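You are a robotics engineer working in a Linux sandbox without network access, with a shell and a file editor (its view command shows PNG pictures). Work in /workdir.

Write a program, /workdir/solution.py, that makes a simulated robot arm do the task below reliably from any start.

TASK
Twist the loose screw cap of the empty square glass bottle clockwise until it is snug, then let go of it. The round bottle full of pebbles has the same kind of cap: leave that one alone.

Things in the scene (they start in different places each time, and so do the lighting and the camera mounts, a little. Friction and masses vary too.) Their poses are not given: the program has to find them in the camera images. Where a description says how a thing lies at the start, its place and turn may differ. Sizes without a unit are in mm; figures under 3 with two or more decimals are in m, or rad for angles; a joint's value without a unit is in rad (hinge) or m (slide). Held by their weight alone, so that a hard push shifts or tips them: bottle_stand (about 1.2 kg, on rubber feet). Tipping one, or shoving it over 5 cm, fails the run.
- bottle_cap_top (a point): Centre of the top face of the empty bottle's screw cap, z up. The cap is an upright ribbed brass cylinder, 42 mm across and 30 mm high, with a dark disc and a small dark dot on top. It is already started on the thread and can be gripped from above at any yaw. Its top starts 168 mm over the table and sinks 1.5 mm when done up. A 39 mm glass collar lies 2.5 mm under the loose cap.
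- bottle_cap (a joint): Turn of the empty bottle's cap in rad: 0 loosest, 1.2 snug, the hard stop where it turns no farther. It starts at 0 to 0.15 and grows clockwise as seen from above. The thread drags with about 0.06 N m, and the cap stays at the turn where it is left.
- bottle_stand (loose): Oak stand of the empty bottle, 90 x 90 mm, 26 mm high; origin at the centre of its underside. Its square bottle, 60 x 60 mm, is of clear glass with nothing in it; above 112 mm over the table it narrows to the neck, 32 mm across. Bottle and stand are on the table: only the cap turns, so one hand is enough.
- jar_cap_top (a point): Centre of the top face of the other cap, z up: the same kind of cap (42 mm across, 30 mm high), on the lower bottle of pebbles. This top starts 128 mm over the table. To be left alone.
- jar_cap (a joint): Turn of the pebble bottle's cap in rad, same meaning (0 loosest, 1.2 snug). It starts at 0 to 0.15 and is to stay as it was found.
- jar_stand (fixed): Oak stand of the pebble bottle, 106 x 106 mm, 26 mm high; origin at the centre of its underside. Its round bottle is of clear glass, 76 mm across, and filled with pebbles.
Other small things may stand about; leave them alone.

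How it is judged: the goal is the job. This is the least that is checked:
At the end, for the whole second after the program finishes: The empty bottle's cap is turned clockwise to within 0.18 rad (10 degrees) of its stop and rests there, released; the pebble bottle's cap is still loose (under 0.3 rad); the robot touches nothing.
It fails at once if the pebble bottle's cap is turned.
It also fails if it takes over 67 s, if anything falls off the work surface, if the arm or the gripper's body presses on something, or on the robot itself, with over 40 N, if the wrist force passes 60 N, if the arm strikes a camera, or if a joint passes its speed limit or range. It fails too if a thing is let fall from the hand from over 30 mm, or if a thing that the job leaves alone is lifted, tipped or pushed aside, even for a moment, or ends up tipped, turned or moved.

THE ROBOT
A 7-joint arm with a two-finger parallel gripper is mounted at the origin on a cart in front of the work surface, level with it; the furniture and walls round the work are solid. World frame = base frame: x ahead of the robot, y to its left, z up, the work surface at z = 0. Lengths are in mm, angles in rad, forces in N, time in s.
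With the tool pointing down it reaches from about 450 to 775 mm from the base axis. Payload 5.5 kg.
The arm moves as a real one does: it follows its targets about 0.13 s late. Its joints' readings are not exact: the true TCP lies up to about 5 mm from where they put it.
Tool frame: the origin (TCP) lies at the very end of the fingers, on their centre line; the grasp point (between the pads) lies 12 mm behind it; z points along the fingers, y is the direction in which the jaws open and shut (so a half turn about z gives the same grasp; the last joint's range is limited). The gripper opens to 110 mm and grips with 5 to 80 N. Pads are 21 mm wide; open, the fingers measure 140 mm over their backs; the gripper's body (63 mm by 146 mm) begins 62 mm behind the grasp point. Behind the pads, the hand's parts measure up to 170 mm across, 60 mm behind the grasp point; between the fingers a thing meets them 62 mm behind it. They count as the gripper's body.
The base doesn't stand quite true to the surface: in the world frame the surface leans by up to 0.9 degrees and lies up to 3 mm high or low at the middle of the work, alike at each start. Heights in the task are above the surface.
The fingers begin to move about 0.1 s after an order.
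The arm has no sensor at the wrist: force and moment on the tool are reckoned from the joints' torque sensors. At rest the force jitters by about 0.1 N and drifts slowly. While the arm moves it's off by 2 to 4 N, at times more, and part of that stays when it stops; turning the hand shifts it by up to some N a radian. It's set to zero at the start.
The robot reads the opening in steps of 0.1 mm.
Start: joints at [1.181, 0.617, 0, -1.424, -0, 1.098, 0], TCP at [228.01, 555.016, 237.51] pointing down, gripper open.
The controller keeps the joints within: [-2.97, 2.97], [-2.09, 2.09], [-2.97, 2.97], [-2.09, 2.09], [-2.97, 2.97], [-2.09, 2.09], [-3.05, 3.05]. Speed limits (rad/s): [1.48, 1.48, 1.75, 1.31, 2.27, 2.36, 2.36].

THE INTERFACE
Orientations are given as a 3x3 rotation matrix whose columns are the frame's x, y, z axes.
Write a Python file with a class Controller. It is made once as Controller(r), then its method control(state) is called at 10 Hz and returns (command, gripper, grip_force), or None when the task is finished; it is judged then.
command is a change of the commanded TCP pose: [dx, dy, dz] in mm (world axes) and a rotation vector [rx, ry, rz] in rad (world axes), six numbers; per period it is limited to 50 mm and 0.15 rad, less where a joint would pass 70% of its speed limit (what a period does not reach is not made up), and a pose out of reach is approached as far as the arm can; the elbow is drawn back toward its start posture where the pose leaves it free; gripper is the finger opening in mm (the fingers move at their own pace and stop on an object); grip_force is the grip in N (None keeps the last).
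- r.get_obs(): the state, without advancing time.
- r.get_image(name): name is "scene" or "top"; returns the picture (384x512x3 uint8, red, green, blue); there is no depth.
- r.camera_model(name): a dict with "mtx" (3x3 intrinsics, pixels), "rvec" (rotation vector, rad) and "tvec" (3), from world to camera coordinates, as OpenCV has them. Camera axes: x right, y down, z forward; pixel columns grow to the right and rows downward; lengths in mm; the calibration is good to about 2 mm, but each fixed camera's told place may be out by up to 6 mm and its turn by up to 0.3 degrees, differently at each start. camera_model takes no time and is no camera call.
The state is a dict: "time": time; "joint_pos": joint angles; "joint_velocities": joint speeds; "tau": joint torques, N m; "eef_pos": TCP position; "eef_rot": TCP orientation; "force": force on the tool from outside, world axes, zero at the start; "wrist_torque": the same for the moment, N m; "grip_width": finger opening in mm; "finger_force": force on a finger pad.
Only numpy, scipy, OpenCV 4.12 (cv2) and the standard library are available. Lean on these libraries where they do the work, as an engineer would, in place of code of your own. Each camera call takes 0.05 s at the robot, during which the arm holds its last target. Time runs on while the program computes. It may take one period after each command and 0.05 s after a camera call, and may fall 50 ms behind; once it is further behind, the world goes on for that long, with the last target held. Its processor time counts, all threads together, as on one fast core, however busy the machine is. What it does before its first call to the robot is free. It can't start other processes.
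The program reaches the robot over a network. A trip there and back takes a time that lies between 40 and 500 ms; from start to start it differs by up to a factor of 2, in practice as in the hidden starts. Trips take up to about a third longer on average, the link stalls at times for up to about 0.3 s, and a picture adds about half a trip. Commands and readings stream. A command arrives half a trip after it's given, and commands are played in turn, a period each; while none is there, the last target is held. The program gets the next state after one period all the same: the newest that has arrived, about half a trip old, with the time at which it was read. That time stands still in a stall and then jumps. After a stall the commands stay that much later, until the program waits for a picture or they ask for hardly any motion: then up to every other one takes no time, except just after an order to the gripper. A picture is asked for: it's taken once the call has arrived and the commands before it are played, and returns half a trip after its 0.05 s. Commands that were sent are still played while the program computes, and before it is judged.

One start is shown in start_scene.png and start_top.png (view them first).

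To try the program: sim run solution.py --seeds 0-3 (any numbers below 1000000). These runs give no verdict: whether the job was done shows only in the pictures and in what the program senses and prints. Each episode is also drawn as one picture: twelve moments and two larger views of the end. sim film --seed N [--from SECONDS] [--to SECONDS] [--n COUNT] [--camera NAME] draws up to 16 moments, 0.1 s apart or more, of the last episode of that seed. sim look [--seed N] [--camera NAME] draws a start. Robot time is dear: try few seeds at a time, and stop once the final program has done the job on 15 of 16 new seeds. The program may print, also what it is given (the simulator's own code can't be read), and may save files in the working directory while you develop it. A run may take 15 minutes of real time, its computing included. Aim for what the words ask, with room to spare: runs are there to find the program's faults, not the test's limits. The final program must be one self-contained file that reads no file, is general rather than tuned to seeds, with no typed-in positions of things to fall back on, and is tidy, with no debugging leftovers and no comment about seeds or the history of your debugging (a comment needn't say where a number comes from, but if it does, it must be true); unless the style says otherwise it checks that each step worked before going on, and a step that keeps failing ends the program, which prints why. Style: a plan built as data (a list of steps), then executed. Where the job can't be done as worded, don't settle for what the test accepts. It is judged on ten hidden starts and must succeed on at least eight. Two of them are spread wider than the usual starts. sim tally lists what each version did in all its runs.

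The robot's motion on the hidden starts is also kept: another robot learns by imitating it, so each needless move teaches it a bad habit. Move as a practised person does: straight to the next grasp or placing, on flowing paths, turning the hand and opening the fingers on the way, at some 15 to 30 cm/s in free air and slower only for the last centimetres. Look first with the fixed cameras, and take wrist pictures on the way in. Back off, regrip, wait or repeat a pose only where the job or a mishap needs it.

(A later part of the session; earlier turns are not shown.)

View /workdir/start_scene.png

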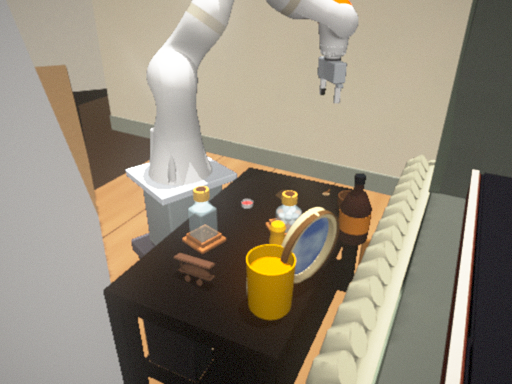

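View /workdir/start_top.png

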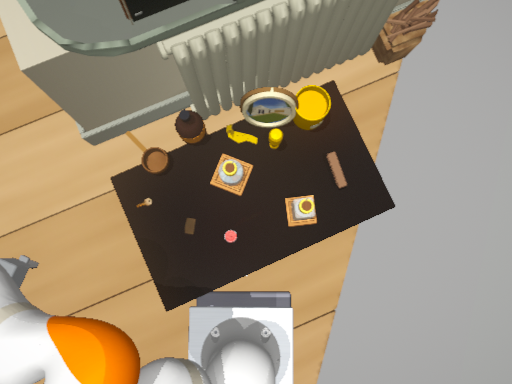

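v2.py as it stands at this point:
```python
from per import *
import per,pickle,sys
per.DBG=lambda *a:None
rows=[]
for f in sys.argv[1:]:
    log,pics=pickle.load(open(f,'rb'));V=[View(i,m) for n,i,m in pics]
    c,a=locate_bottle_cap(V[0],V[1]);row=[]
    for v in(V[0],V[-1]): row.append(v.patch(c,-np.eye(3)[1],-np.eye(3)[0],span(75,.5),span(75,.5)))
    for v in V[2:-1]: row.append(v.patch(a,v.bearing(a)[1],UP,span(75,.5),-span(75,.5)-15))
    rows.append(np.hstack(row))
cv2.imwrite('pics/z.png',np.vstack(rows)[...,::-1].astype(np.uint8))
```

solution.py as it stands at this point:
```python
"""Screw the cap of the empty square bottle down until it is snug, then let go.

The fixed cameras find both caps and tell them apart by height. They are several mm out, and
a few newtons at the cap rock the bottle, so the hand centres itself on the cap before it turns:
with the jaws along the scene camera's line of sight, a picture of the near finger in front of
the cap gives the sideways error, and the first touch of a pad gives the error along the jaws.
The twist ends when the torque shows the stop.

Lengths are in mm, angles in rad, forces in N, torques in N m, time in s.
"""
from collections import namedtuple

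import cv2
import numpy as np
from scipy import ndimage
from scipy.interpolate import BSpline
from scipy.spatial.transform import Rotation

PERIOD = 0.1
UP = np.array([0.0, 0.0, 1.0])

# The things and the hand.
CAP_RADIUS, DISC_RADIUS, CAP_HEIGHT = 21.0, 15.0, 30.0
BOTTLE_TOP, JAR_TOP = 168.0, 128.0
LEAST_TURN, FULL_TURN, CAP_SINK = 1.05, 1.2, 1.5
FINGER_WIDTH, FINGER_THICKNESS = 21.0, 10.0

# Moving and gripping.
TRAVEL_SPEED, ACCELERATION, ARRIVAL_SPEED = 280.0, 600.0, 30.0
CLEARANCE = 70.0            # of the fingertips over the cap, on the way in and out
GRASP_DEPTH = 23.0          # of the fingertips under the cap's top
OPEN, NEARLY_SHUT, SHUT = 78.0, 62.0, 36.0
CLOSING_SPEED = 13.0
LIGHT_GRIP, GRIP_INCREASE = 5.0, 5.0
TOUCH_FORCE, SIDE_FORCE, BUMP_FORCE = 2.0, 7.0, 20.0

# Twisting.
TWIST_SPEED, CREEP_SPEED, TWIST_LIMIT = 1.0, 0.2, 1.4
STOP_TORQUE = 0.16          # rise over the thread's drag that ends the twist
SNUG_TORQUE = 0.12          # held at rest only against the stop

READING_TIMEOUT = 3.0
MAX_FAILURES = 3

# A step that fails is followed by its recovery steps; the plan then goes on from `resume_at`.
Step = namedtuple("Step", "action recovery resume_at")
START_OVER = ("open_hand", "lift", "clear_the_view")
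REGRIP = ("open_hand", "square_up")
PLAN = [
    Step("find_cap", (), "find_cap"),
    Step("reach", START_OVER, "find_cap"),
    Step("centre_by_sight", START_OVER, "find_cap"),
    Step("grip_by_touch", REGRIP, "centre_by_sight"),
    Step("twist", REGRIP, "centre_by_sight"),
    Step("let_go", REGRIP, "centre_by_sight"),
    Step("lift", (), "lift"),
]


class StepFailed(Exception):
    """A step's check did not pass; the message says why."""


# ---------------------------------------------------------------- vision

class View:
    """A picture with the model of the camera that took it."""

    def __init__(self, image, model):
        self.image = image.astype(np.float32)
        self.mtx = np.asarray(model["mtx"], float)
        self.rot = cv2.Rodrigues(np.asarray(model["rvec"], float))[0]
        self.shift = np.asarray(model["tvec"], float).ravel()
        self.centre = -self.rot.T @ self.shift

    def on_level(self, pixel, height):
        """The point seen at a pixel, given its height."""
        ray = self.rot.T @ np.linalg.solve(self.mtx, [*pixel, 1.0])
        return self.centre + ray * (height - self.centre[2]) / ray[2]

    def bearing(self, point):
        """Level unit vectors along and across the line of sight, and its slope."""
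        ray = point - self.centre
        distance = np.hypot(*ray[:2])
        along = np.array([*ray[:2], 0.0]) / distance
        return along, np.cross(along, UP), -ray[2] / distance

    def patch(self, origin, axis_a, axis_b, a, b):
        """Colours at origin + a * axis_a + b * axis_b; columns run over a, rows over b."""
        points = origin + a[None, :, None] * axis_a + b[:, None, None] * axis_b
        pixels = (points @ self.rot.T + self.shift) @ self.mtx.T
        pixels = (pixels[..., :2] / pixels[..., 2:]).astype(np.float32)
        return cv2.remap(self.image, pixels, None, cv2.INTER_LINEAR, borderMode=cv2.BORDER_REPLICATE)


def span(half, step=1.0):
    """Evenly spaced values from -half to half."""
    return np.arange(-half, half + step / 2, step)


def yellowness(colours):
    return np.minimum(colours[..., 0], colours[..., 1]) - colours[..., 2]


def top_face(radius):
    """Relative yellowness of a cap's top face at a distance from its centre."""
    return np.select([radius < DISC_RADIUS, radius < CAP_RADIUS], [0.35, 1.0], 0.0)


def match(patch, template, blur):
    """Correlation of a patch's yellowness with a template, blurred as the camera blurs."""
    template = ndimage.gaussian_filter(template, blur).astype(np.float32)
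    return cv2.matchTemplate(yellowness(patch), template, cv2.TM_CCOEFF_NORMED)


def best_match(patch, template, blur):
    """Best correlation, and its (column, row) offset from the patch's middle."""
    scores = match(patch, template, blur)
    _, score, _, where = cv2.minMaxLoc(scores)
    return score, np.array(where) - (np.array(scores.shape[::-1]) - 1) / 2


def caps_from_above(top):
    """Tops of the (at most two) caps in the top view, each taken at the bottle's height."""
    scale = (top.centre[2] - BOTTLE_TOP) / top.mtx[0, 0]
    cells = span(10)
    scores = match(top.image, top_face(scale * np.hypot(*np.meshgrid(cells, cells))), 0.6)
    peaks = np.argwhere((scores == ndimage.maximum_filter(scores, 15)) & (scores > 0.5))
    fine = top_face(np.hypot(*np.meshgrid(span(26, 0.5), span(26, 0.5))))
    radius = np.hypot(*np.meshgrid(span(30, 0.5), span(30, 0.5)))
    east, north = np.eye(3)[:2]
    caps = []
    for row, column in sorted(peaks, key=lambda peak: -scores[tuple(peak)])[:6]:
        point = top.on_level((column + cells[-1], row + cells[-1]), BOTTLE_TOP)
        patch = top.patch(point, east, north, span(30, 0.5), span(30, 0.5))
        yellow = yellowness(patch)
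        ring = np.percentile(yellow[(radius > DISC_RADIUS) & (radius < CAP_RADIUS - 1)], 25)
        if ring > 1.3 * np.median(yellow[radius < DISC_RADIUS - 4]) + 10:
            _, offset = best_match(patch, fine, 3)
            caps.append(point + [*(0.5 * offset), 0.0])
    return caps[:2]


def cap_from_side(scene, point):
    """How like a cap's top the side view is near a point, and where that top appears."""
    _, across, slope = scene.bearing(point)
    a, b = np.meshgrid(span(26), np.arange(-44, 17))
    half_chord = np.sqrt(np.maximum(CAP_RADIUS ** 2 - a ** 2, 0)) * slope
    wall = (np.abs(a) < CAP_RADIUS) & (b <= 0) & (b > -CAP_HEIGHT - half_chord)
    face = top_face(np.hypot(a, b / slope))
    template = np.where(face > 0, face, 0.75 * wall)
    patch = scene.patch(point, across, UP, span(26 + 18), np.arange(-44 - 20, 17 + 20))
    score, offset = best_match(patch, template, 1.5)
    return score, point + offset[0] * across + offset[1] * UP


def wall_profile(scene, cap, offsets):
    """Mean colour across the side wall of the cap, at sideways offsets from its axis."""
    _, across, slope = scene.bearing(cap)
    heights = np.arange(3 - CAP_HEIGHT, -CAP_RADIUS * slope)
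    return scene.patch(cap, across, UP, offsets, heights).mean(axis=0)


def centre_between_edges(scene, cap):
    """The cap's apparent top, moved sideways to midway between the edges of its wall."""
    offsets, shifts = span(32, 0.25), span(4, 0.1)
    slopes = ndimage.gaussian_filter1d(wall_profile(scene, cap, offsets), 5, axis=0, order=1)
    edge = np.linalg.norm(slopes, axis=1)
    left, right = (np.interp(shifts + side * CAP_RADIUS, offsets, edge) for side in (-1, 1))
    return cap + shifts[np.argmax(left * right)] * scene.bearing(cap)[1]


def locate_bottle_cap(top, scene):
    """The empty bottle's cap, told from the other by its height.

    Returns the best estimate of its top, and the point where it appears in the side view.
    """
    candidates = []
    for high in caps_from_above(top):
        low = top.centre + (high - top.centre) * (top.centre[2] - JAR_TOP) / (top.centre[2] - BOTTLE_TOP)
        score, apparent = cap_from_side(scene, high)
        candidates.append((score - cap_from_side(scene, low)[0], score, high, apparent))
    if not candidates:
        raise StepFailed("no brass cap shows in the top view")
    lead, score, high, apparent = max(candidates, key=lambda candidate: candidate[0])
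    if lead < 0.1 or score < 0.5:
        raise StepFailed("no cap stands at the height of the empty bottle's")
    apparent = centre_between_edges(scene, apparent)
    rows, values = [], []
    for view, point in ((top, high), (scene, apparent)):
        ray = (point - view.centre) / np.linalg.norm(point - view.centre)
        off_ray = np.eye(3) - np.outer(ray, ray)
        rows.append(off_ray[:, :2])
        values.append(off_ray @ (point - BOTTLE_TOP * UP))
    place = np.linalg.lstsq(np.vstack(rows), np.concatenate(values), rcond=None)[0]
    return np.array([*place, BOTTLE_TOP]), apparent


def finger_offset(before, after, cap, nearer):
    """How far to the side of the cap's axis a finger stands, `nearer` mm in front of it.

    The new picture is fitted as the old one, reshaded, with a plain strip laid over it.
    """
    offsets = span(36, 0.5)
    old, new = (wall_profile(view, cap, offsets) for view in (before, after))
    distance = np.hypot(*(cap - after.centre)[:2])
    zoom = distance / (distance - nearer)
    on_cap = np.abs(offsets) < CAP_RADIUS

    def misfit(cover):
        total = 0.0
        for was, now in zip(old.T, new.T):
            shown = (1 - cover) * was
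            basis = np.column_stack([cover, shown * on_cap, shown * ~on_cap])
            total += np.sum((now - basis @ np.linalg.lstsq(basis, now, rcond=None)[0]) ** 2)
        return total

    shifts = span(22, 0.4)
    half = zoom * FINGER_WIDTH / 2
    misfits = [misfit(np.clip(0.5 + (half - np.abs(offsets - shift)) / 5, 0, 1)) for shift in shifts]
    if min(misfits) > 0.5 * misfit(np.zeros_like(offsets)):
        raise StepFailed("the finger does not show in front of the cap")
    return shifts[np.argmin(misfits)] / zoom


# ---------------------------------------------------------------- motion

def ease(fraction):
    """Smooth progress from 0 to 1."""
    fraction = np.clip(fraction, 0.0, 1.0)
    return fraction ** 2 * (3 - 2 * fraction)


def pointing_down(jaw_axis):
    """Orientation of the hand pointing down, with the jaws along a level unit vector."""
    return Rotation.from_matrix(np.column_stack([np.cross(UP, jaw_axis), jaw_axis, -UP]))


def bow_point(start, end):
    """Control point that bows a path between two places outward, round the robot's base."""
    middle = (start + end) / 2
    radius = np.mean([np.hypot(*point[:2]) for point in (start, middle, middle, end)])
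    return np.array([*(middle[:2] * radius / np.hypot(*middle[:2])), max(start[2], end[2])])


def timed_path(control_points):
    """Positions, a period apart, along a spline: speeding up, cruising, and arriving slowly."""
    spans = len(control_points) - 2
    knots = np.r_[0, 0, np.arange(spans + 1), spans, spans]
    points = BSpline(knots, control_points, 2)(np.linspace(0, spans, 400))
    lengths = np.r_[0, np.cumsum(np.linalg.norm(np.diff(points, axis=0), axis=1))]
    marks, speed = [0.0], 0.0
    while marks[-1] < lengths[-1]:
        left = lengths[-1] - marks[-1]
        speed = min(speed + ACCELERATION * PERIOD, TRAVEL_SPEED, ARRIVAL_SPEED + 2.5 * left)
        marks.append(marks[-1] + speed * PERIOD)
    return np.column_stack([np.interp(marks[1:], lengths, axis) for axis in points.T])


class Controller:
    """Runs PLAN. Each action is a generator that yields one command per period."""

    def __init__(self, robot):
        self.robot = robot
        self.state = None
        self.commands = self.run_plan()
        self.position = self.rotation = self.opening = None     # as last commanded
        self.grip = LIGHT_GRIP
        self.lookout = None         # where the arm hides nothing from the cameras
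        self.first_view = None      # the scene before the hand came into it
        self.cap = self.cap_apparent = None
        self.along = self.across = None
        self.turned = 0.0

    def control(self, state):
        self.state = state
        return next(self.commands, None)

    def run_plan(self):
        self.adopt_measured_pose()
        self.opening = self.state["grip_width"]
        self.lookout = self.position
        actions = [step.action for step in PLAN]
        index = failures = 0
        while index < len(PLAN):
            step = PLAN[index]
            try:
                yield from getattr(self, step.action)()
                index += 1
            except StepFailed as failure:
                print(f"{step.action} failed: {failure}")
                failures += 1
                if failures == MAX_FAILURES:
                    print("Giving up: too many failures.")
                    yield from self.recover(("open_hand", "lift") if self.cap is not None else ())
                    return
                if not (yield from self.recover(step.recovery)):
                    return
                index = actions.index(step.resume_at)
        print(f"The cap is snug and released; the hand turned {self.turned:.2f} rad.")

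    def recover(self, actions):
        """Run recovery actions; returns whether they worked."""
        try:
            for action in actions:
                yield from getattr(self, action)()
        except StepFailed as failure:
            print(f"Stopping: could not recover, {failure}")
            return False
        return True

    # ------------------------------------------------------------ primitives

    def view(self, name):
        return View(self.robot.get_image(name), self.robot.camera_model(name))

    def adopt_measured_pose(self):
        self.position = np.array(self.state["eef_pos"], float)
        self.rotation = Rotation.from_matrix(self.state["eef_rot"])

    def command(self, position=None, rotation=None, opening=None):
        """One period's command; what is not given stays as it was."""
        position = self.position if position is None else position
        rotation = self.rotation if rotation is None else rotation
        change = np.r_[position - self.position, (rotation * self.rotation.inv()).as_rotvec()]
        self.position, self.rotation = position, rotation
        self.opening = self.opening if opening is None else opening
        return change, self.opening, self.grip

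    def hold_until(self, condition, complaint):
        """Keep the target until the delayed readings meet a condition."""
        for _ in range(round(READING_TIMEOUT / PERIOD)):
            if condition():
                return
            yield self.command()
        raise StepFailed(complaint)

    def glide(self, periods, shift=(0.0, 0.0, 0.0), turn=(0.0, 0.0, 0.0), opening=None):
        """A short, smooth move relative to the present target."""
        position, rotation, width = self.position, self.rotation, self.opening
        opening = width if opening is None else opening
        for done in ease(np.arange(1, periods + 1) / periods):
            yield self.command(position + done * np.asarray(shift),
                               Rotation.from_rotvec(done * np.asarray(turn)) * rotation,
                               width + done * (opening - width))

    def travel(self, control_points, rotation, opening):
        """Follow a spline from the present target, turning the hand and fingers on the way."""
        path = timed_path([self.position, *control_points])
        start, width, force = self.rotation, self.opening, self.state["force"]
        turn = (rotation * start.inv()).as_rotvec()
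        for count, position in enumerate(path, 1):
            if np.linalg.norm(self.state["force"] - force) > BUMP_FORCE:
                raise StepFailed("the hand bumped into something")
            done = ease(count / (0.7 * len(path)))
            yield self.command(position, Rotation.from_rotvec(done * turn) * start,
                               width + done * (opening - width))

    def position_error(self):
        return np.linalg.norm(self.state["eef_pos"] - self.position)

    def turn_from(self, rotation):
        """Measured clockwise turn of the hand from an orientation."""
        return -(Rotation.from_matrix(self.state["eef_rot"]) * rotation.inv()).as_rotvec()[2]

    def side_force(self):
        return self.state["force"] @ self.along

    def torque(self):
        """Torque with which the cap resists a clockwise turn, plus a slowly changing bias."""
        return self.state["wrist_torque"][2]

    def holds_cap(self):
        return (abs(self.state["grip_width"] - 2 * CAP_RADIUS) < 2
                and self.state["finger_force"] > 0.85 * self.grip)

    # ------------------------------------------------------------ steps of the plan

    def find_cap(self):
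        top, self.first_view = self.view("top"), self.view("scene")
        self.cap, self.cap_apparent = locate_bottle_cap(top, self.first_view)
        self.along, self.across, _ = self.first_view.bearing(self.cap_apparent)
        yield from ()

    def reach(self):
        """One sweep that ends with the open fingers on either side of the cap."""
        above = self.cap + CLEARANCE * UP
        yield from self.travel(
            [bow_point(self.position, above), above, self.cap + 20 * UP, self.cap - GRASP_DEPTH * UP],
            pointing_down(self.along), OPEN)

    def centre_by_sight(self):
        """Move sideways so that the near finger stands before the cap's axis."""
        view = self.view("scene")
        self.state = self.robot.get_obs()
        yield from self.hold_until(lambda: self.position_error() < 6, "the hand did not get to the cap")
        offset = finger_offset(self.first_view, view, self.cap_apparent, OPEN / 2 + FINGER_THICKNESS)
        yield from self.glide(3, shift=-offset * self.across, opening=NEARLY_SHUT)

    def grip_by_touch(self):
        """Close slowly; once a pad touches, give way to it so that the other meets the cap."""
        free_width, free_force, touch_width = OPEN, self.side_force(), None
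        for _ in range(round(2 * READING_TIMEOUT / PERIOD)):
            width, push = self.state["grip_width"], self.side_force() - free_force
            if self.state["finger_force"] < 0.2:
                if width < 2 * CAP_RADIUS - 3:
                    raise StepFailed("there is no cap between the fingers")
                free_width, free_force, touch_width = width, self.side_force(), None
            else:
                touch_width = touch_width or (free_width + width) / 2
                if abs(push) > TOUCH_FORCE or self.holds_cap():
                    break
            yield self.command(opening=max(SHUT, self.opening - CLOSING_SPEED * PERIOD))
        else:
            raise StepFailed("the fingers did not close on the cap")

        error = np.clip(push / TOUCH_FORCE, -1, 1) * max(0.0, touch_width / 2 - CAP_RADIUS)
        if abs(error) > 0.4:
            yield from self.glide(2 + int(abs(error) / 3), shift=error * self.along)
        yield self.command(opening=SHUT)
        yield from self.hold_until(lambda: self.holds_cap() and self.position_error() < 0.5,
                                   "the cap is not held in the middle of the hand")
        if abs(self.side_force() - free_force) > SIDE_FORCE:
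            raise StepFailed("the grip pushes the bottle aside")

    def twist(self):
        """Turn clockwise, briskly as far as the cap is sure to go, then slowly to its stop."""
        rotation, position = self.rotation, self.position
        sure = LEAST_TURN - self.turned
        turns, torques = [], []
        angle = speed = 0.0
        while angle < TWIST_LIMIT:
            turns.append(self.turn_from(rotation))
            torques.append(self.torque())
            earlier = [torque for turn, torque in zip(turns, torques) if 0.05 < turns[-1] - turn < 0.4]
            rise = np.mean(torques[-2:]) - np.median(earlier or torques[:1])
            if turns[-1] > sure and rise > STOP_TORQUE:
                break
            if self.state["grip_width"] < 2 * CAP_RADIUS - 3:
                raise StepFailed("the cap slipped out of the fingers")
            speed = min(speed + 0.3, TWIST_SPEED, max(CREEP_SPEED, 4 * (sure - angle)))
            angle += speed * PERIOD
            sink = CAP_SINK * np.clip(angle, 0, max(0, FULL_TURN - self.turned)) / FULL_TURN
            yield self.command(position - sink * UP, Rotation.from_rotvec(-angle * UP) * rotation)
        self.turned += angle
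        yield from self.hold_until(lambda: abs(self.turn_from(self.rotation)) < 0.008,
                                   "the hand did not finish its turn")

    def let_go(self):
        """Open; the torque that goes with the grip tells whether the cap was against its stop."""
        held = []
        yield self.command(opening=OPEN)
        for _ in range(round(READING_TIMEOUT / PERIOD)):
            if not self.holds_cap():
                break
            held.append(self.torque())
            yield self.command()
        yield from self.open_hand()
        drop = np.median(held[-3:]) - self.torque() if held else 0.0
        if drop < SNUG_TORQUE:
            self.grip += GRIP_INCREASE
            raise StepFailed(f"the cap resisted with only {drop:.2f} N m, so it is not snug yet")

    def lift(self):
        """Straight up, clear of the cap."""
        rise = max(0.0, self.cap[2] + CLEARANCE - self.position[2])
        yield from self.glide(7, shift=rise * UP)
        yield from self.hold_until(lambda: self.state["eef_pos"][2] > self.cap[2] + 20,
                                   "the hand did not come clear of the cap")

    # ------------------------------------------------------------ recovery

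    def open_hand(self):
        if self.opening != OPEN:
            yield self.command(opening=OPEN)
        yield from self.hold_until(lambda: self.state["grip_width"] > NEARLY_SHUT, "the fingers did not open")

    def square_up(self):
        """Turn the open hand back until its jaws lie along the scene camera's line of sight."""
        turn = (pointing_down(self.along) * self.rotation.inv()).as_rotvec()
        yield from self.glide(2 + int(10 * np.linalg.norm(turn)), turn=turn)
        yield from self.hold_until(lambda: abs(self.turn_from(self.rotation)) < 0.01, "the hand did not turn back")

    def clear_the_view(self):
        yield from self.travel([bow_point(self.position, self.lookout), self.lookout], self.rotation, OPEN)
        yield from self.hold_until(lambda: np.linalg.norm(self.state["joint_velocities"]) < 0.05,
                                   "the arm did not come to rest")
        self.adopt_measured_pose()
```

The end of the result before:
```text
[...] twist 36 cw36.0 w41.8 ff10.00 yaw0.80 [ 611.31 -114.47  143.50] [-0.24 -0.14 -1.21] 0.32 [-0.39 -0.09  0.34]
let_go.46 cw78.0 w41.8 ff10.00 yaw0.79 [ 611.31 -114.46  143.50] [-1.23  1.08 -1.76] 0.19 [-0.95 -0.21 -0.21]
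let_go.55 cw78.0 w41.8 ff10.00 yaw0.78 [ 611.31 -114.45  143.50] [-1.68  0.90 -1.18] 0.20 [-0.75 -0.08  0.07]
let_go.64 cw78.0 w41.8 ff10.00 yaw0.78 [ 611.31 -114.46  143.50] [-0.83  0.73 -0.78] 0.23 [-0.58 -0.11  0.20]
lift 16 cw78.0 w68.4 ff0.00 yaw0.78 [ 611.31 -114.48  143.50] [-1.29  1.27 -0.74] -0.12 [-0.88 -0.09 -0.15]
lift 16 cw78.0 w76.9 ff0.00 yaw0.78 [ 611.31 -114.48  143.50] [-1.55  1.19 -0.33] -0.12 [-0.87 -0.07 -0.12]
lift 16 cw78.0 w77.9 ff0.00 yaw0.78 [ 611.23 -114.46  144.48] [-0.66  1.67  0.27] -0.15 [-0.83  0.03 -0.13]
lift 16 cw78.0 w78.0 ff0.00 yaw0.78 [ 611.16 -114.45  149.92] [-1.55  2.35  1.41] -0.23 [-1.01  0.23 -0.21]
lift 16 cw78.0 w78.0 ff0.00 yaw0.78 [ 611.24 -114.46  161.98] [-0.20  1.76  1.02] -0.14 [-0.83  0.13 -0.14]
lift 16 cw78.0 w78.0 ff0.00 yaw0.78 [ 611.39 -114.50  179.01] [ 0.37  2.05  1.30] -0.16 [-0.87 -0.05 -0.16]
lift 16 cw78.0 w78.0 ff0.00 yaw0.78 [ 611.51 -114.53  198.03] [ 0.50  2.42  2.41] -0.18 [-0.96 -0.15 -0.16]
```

```bash
cd /workdir; cat > an.py <<'E'
import pickle,sys,numpy as np
np.set_printoptions(precision=2,suppress=True,linewidth=220,floatmode='fixed',sign=' ')
for f in sys.argv[1:]:
    log,_=pickle.load(open(f,'rb'));S=[]
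    for ph,st,c in log:
        if ph in('twist','let_go'):S.append(st)
        elif S:S.append(st);break
    yaw=np.array([np.arctan2(-s['eef_rot'][0,1],s['eef_rot'][1,1]) for s in S]);turn=yaw[0]-yaw
    F=np.array([s['force'] for s in S]);T=np.array([s['wrist_torque'] for s in S]);m=(turn>.03)&(turn<1.04)
    print(f,m.sum());print('turn',turn[turn>.03]);print('raw ',T[turn>.03,2])
    for n,X in(('F',F[:,:2]),('F+turn',np.c_[F[:,:2],turn]),('FT',np.c_[F[:,:2],T[:,:2]])):
        A=np.c_[X,np.ones(len(S))];k=np.linalg.lstsq(A[m],T[m,2],rcond=None)[0];print(n,np.round(k*100,1),(T[:,2]-A@k)[m].std().round(3));print('    ',(T[:,2]-A@k)[turn>.03])
E
python3 an.py log_*
cat > v3.py <<'E'
from solution import *
import pickle,sys
tiles=[]
E,N=-np.eye(3)[1],-np.eye(3)[0]
def stand_angle(v,c):
    p=v.patch(np.r_[c[:2],26],E,N,span(70),span(70));g=p[...,0]-p[...,2]*.5
    gx,gy=(ndimage.gaussian_filter(g,2.5,order=o) for o in((0,1),(1,0)))
    r=np.hypot(*np.meshgrid(span(70),span(70)));z=(gx+1j*gy)
    return np.angle((z**4/np.maximum(abs(z),1e-6)**2)[(r>40)&(r<64)].sum())/4
def dot(v,c):
    a=np.linspace(-np.pi,np.pi,360,endpoint=False)
    p=v.patch(c,E,N,span(25,.25),span(25,.25))[...,0]
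    q=np.mean([ndimage.map_coordinates(p,[100+4*r*np.sin(a),100+4*r*np.cos(a)],order=1) for r in(17,17.5,18,18.5)],0)
    q=ndimage.gaussian_filter1d(q,4,mode='wrap')-ndimage.gaussian_filter1d(q,20,mode='wrap');return a[q.argmin()]
wrap=lambda a,p:(a+p/2)%p-p/2
for f in sys.argv[1:]:
    log,pics=pickle.load(open(f,'rb'));V=[View(i,m) for n,i,m in pics]
    c,_=locate_bottle_cap(V[0],V[1])
    cs=[sorted(caps_from_above(v),key=lambda p:np.linalg.norm(p-c)) for v in(V[0],V[-1])]
    ds=wrap(stand_angle(V[-1],cs[1][0])-stand_angle(V[0],cs[0][0]),np.pi/2)
    print(f,f'dot {wrap(dot(V[-1],cs[1][0])-dot(V[0],cs[0][0]),2*np.pi):.2f} stand turn {ds:.2f} shift {np.linalg.norm(cs[0][0]-cs[1][0]):.1f}  jar dot {wrap(dot(V[-1],cs[1][1])-dot(V[0],cs[0][1]),2*np.pi):.2f}')
    t=np.hstack([v.patch(c,E,N,span(60,.5),span(60,.5)) for v in(V[0],V[-1])]+[V[2].patch(c,V[2].bearing(c)[1],UP,span(60,.5),-span(60,.5)-15)]);tiles.append(t)
if len(tiles)%2:tiles.append(tiles[0]*0)
cv2.imwrite('pics/z.png',np.vstack([np.hstack(tiles[i:i+2]) for i in range(0,len(tiles),2)])[...,::-1].astype(np.uint8))
E
python3 v3.py log_*
```

View /workdir/pics/z.png

```text
log_525_170.pkl 14
turn [ 0.04  0.10  0.19  0.28  0.38  0.48  0.59  0.69  0.75  0.87  0.94  0.99  1.00  1.03  1.05  1.07  1.09  1.11  1.13  1.15  1.18  1.19  1.21  1.21  1.21  1.21  1.21  1.21]
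raw  [ 0.08  0.26  0.14  0.11  0.12 -0.02  0.20  0.24  0.15  0.13  0.08  0.24  0.29  0.11  0.18  0.15  0.06  0.29  0.34  0.32  0.27  0.16  0.24  0.22  0.16  0.16 -0.06 -0.01]
F [-4.60 -2.50  1.70] 0.038
     [ 0.04  0.08  0.04 -0.00  0.00 -0.04 -0.03  0.01 -0.02 -0.07 -0.01  0.02  0.02 -0.05  0.05 -0.03 -0.09  0.16  0.19  0.17  0.17  0.14  0.08  0.04  0.01  0.03 -0.20 -0.17]
F+turn [ -6.90  -1.20 -13.40   2.00] 0.022
     [-0.01  0.05 -0.02  0.01 -0.00 -0.02 -0.02 -0.01 -0.01 -0.04  0.04  0.02  0.00  0.00  0.08  0.01 -0.02  0.20  0.23  0.23  0.25  0.28  0.17  0.13  0.12  0.14 -0.02 -0.02]
FT [ -3.40  -1.90  -5.80 -62.70  31.40] 0.022
     [-0.03  0.03  0.01  0.00  0.01 -0.00  0.00  0.02 -0.00 -0.04  0.03  0.03 -0.02 -0.04  0.05 -0.05 -0.11  0.08  0.09 -0.02  0.06 -0.04 -0.01 -0.07 -0.11 -0.09 -0.47 -0.46]
log_578_62.pkl 13
turn [ 0.06  0.14  0.24  0.34  0.42  0.53  0.63  0.73  0.82  0.91  0.96  1.00  1.02  1.04  1.06  1.08  1.10  1.13  1.14  1.15  1.15  1.15  1.15  1.15]
raw  [ 0.13  0.18  0.15  0.23  0.12  0.21  0.27  0.27  0.30  0.34  0.33  0.38  0.35  0.37  0.42  0.54  0.52  0.51  0.51  0.49  0.51  0.50  0.31  0.31]
F [ 4.00 -1.80  0.50] 0.014
     [-0.02  0.01  0.03  0.00 -0.02 -0.01 -0.02 -0.00  0.00 -0.00  0.02 -0.00  0.00  0.00  0.04  0.13  0.18  0.15  0.17  0.20  0.21  0.20  0.07  0.07]
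F+turn [ 3.80 -1.50  3.10  0.90] 0.014
     [-0.02  0.02  0.03  0.01 -0.02 -0.01 -0.01 -0.00 -0.00  0.00  0.02 -0.00 -0.00  0.00  0.04  0.13  0.18  0.15  0.16  0.19  0.20  0.19  0.06  0.06]
FT [ 2.30 -0.20 -8.30 -9.40  1.40] 0.014
     [-0.02  0.02  0.02  0.01 -0.02 -0.02 -0.01 -0.01  0.00  0.00  0.02 -0.00  0.00  0.00  0.04  0.12  0.18  0.15  0.17  0.19  0.21  0.20  0.08  0.08]
log_610_-110.pkl 14
turn [ 0.04  0.09  0.17  0.28  0.36  0.48  0.55  0.66  0.75  0.85  0.93  0.98  1.01  1.03  1.05  1.07  1.09  1.11  1.13  1.15  1.17  1.19  1.19  1.19  1.19]
raw  [ 0.04 -0.18 -0.13 -0.09 -0.02 -0.09  0.17 -0.05  0.05  0.14  0.10  0.09  0.07  0.04  0.09  0.15  0.02  0.03  0.19  0.31  0.16  0.21  0.21  0.17  0.14]
F [-1.40 -7.20  6.40] 0.036
     [ 0.05  0.05 -0.07 -0.04  0.01 -0.04 -0.01 -0.05 -0.01  0.01  0.04  0.04 -0.01  0.02  0.04  0.03  0.08  0.07  0.17  0.16  0.16  0.16  0.18  0.18  0.16]
F+turn [-0.60 -6.90  5.70  5.20] 0.034
     [ 0.06  0.04 -0.05 -0.03  0.01 -0.04  0.00 -0.04 -0.00  0.00  0.05  0.04 -0.03  0.00  0.03  0.01  0.07  0.04  0.17  0.16  0.16  0.15  0.17  0.17  0.15]
FT [-1.60 -7.60 13.00  3.80  4.20] 0.035
     [ 0.04  0.05 -0.07 -0.04  0.02 -0.03 -0.01 -0.04 -0.01 -0.00  0.04  0.03  0.01  0.01  0.05  0.03  0.08  0.07  0.16  0.15  0.16  0.15  0.17  0.18  0.16]
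log_525_170.pkl dot 1.17 stand turn 0.01 shift 0.7  jar dot 0.00
log_578_62.pkl dot 1.06 stand turn 0.01 shift 0.0  jar dot 0.00
log_610_-110.pkl dot 1.19 stand turn 0.06 shift 0.2  jar dot 0.00
```

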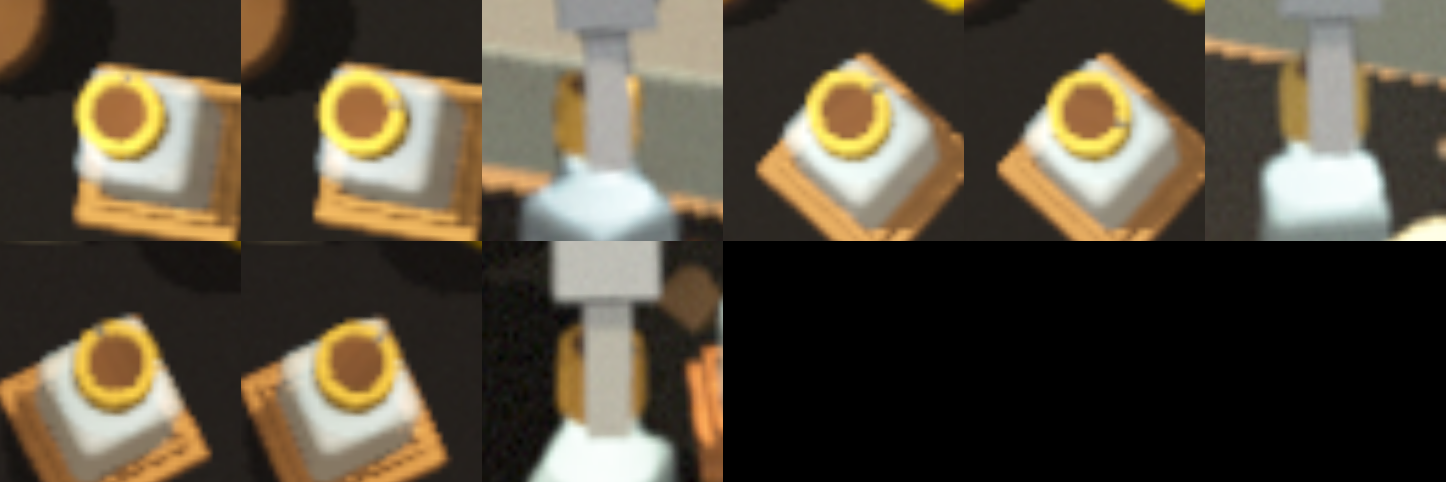

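```bash
cd /workdir; python3 - <<'E'
s=open('solution.py').read()
def rep(a,b):
    global s
    assert s.count(a)==1,a
    s=s.replace(a,b)
rep("The twist ends when the torque shows the stop.\n","The grip is so light that the pads slip at the stop before the stand turns; the torque that the\ncap still holds when the fingers open shows that it is snug.\n")
rep("78.0, 62.0, 36.0","78.0, 60.0, 36.0")
rep("CLOSING_SPEED = 13.0","CLOSING_SPEED = 14.0")
rep("LIGHT_GRIP, GRIP_INCREASE = 5.0, 5.0","LIGHT_GRIP, GRIP_INCREASE = 6.0, 3.0")
rep("1.0, 0.2, 1.4","1.0, 0.3, 1.27")
rep("STOP_TORQUE = 0.16          # rise over the thread's drag that ends the twist","STOP_TORQUE = 0.2           # a lasting rise this large ends the twist early")
rep("SNUG_TORQUE = 0.12 ","SNUG_TORQUE = 0.11 ")
rep("0.05 < turns[-1] - turn < 0.4","0.08 < turns[-1] - turn < 0.4")
rep("np.mean(torques[-2:])","min(torques[-3:])")
rep('''        offset = finger_offset(''','''        self.position = np.r_[self.state["eef_pos"][:2], self.position[2]]
        offset = finger_offset(''')
rep('''    def position_error(self):
        return np.linalg.norm(self.state["eef_pos"] - self.position)''','''    def position_error(self):
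        return self.state["eef_pos"] - self.position''')
rep('''lambda: self.position_error() < 6, "the hand did not get to the cap")''','''lambda: np.linalg.norm(self.position_error()) < 6,
                                   "the hand did not get to the cap")''')
rep("self.position_error() < 0.5","abs(self.position_error() @ self.along) < 0.7")
rep('''        print(f"The cap is snug and released; the hand turned {self.turned:.2f} rad.")''','''        print(f"The cap is snug and released: the hand turned {self.turned:.2f} rad "
              f"and the stop held {self.held_torque:.2f} N m.")''')
rep("        self.turned = 0.0\n","        self.turned = self.held_torque = 0.0\n")
rep('''        drop = np.median(held[-3:]) - self.torque() if held else 0.0
        if drop < SNUG_TORQUE:''','''        self.held_torque = np.median(held[-3:]) - self.torque() if held else 0.0
        if self.held_torque < SNUG_TORQUE:''')
rep('''f"the cap resisted with only {drop:.2f} N m, so it is not snug yet"''','''f"the cap held only {self.held_torque:.2f} N m, so it is not snug yet"''')
open('solution.py','w').write(s)
E
rm log_*; cat solution.py dev_tail.py > dev.py; sim run dev.py --seeds 1,4,8,9,10,11 | grep -v drawn; python3 v3.py log_*
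```

View /workdir/pics/z.png

```text
seed 1: ran (15.15 s)
  peaks (forces smoothed over 0.04 s; joint_speed as a share of its limit): {'wrist_N': 4.23, 'joint_speed': 0.38}
  printed:
    The cap is snug and released: the hand turned 1.29 rad and the stop held 0.29 N m.
    end 9.475
    log_610_-110.pkl
seed 4: ran (14.66 s)
  peaks (forces smoothed over 0.04 s; joint_speed as a share of its limit): {'wrist_N': 8.03, 'joint_speed': 0.38}
  printed:
    The cap is snug and released: the hand turned 1.29 rad and the stop held 0.26 N m.
    end 9.4583
    log_490_116.pkl
seed 8: ran (13.27 s)
  peaks (forces smoothed over 0.04 s; joint_speed as a share of its limit): {'wrist_N': 7.1, 'joint_speed': 0.38}
  printed:
    The cap is snug and released: the hand turned 1.29 rad and the stop held 0.23 N m.
    end 8.6667
    log_479_185.pkl
seed 9: ran (15.29 s)
  peaks (forces smoothed over 0.04 s; joint_speed as a share of its limit): {'wrist_N': 9.07, 'joint_speed': 0.41}
  printed:
    The cap is snug and released: the hand turned 1.29 rad and the stop held 0.15 N m.
    end 9.4083
    log_439_-157.pkl
seed 10: ran (15.13 s)
  peaks (forces smoothed over 0.04 s; joint_speed as a share of its limit): {'wrist_N': 9.54, 'joint_speed': 0.38}
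  printed:
    The cap is snug and released: the hand turned 1.29 rad and the stop held 0.29 N m.
    end 9.6833
    log_513_110.pkl
seed 11: ran (13.67 s)
  peaks (forces smoothed over 0.04 s; joint_speed as a share of its limit): {'wrist_N': 12.89, 'joint_speed': 0.4}
  printed:
    The cap is snug and released: the hand turned 1.29 rad and the stop held 0.18 N m.
    end 9.0167
    log_374_203.pkl
6 run
log_374_203.pkl dot 1.22 stand turn 0.08 shift 3.2  jar dot 0.00
log_439_-157.pkl dot 1.10 stand turn 0.04 shift 1.6  jar dot 0.00
log_479_185.pkl dot 1.20 stand turn 0.10 shift 2.2  jar dot 0.00
log_490_116.pkl dot 1.24 stand turn 0.14 shift 1.5  jar dot 0.00
log_513_110.pkl dot 1.15 stand turn -0.00 shift 0.5  jar dot 0.00
log_610_-110.pkl dot 1.17 stand turn 0.01 shift 0.2  jar dot 0.00
```

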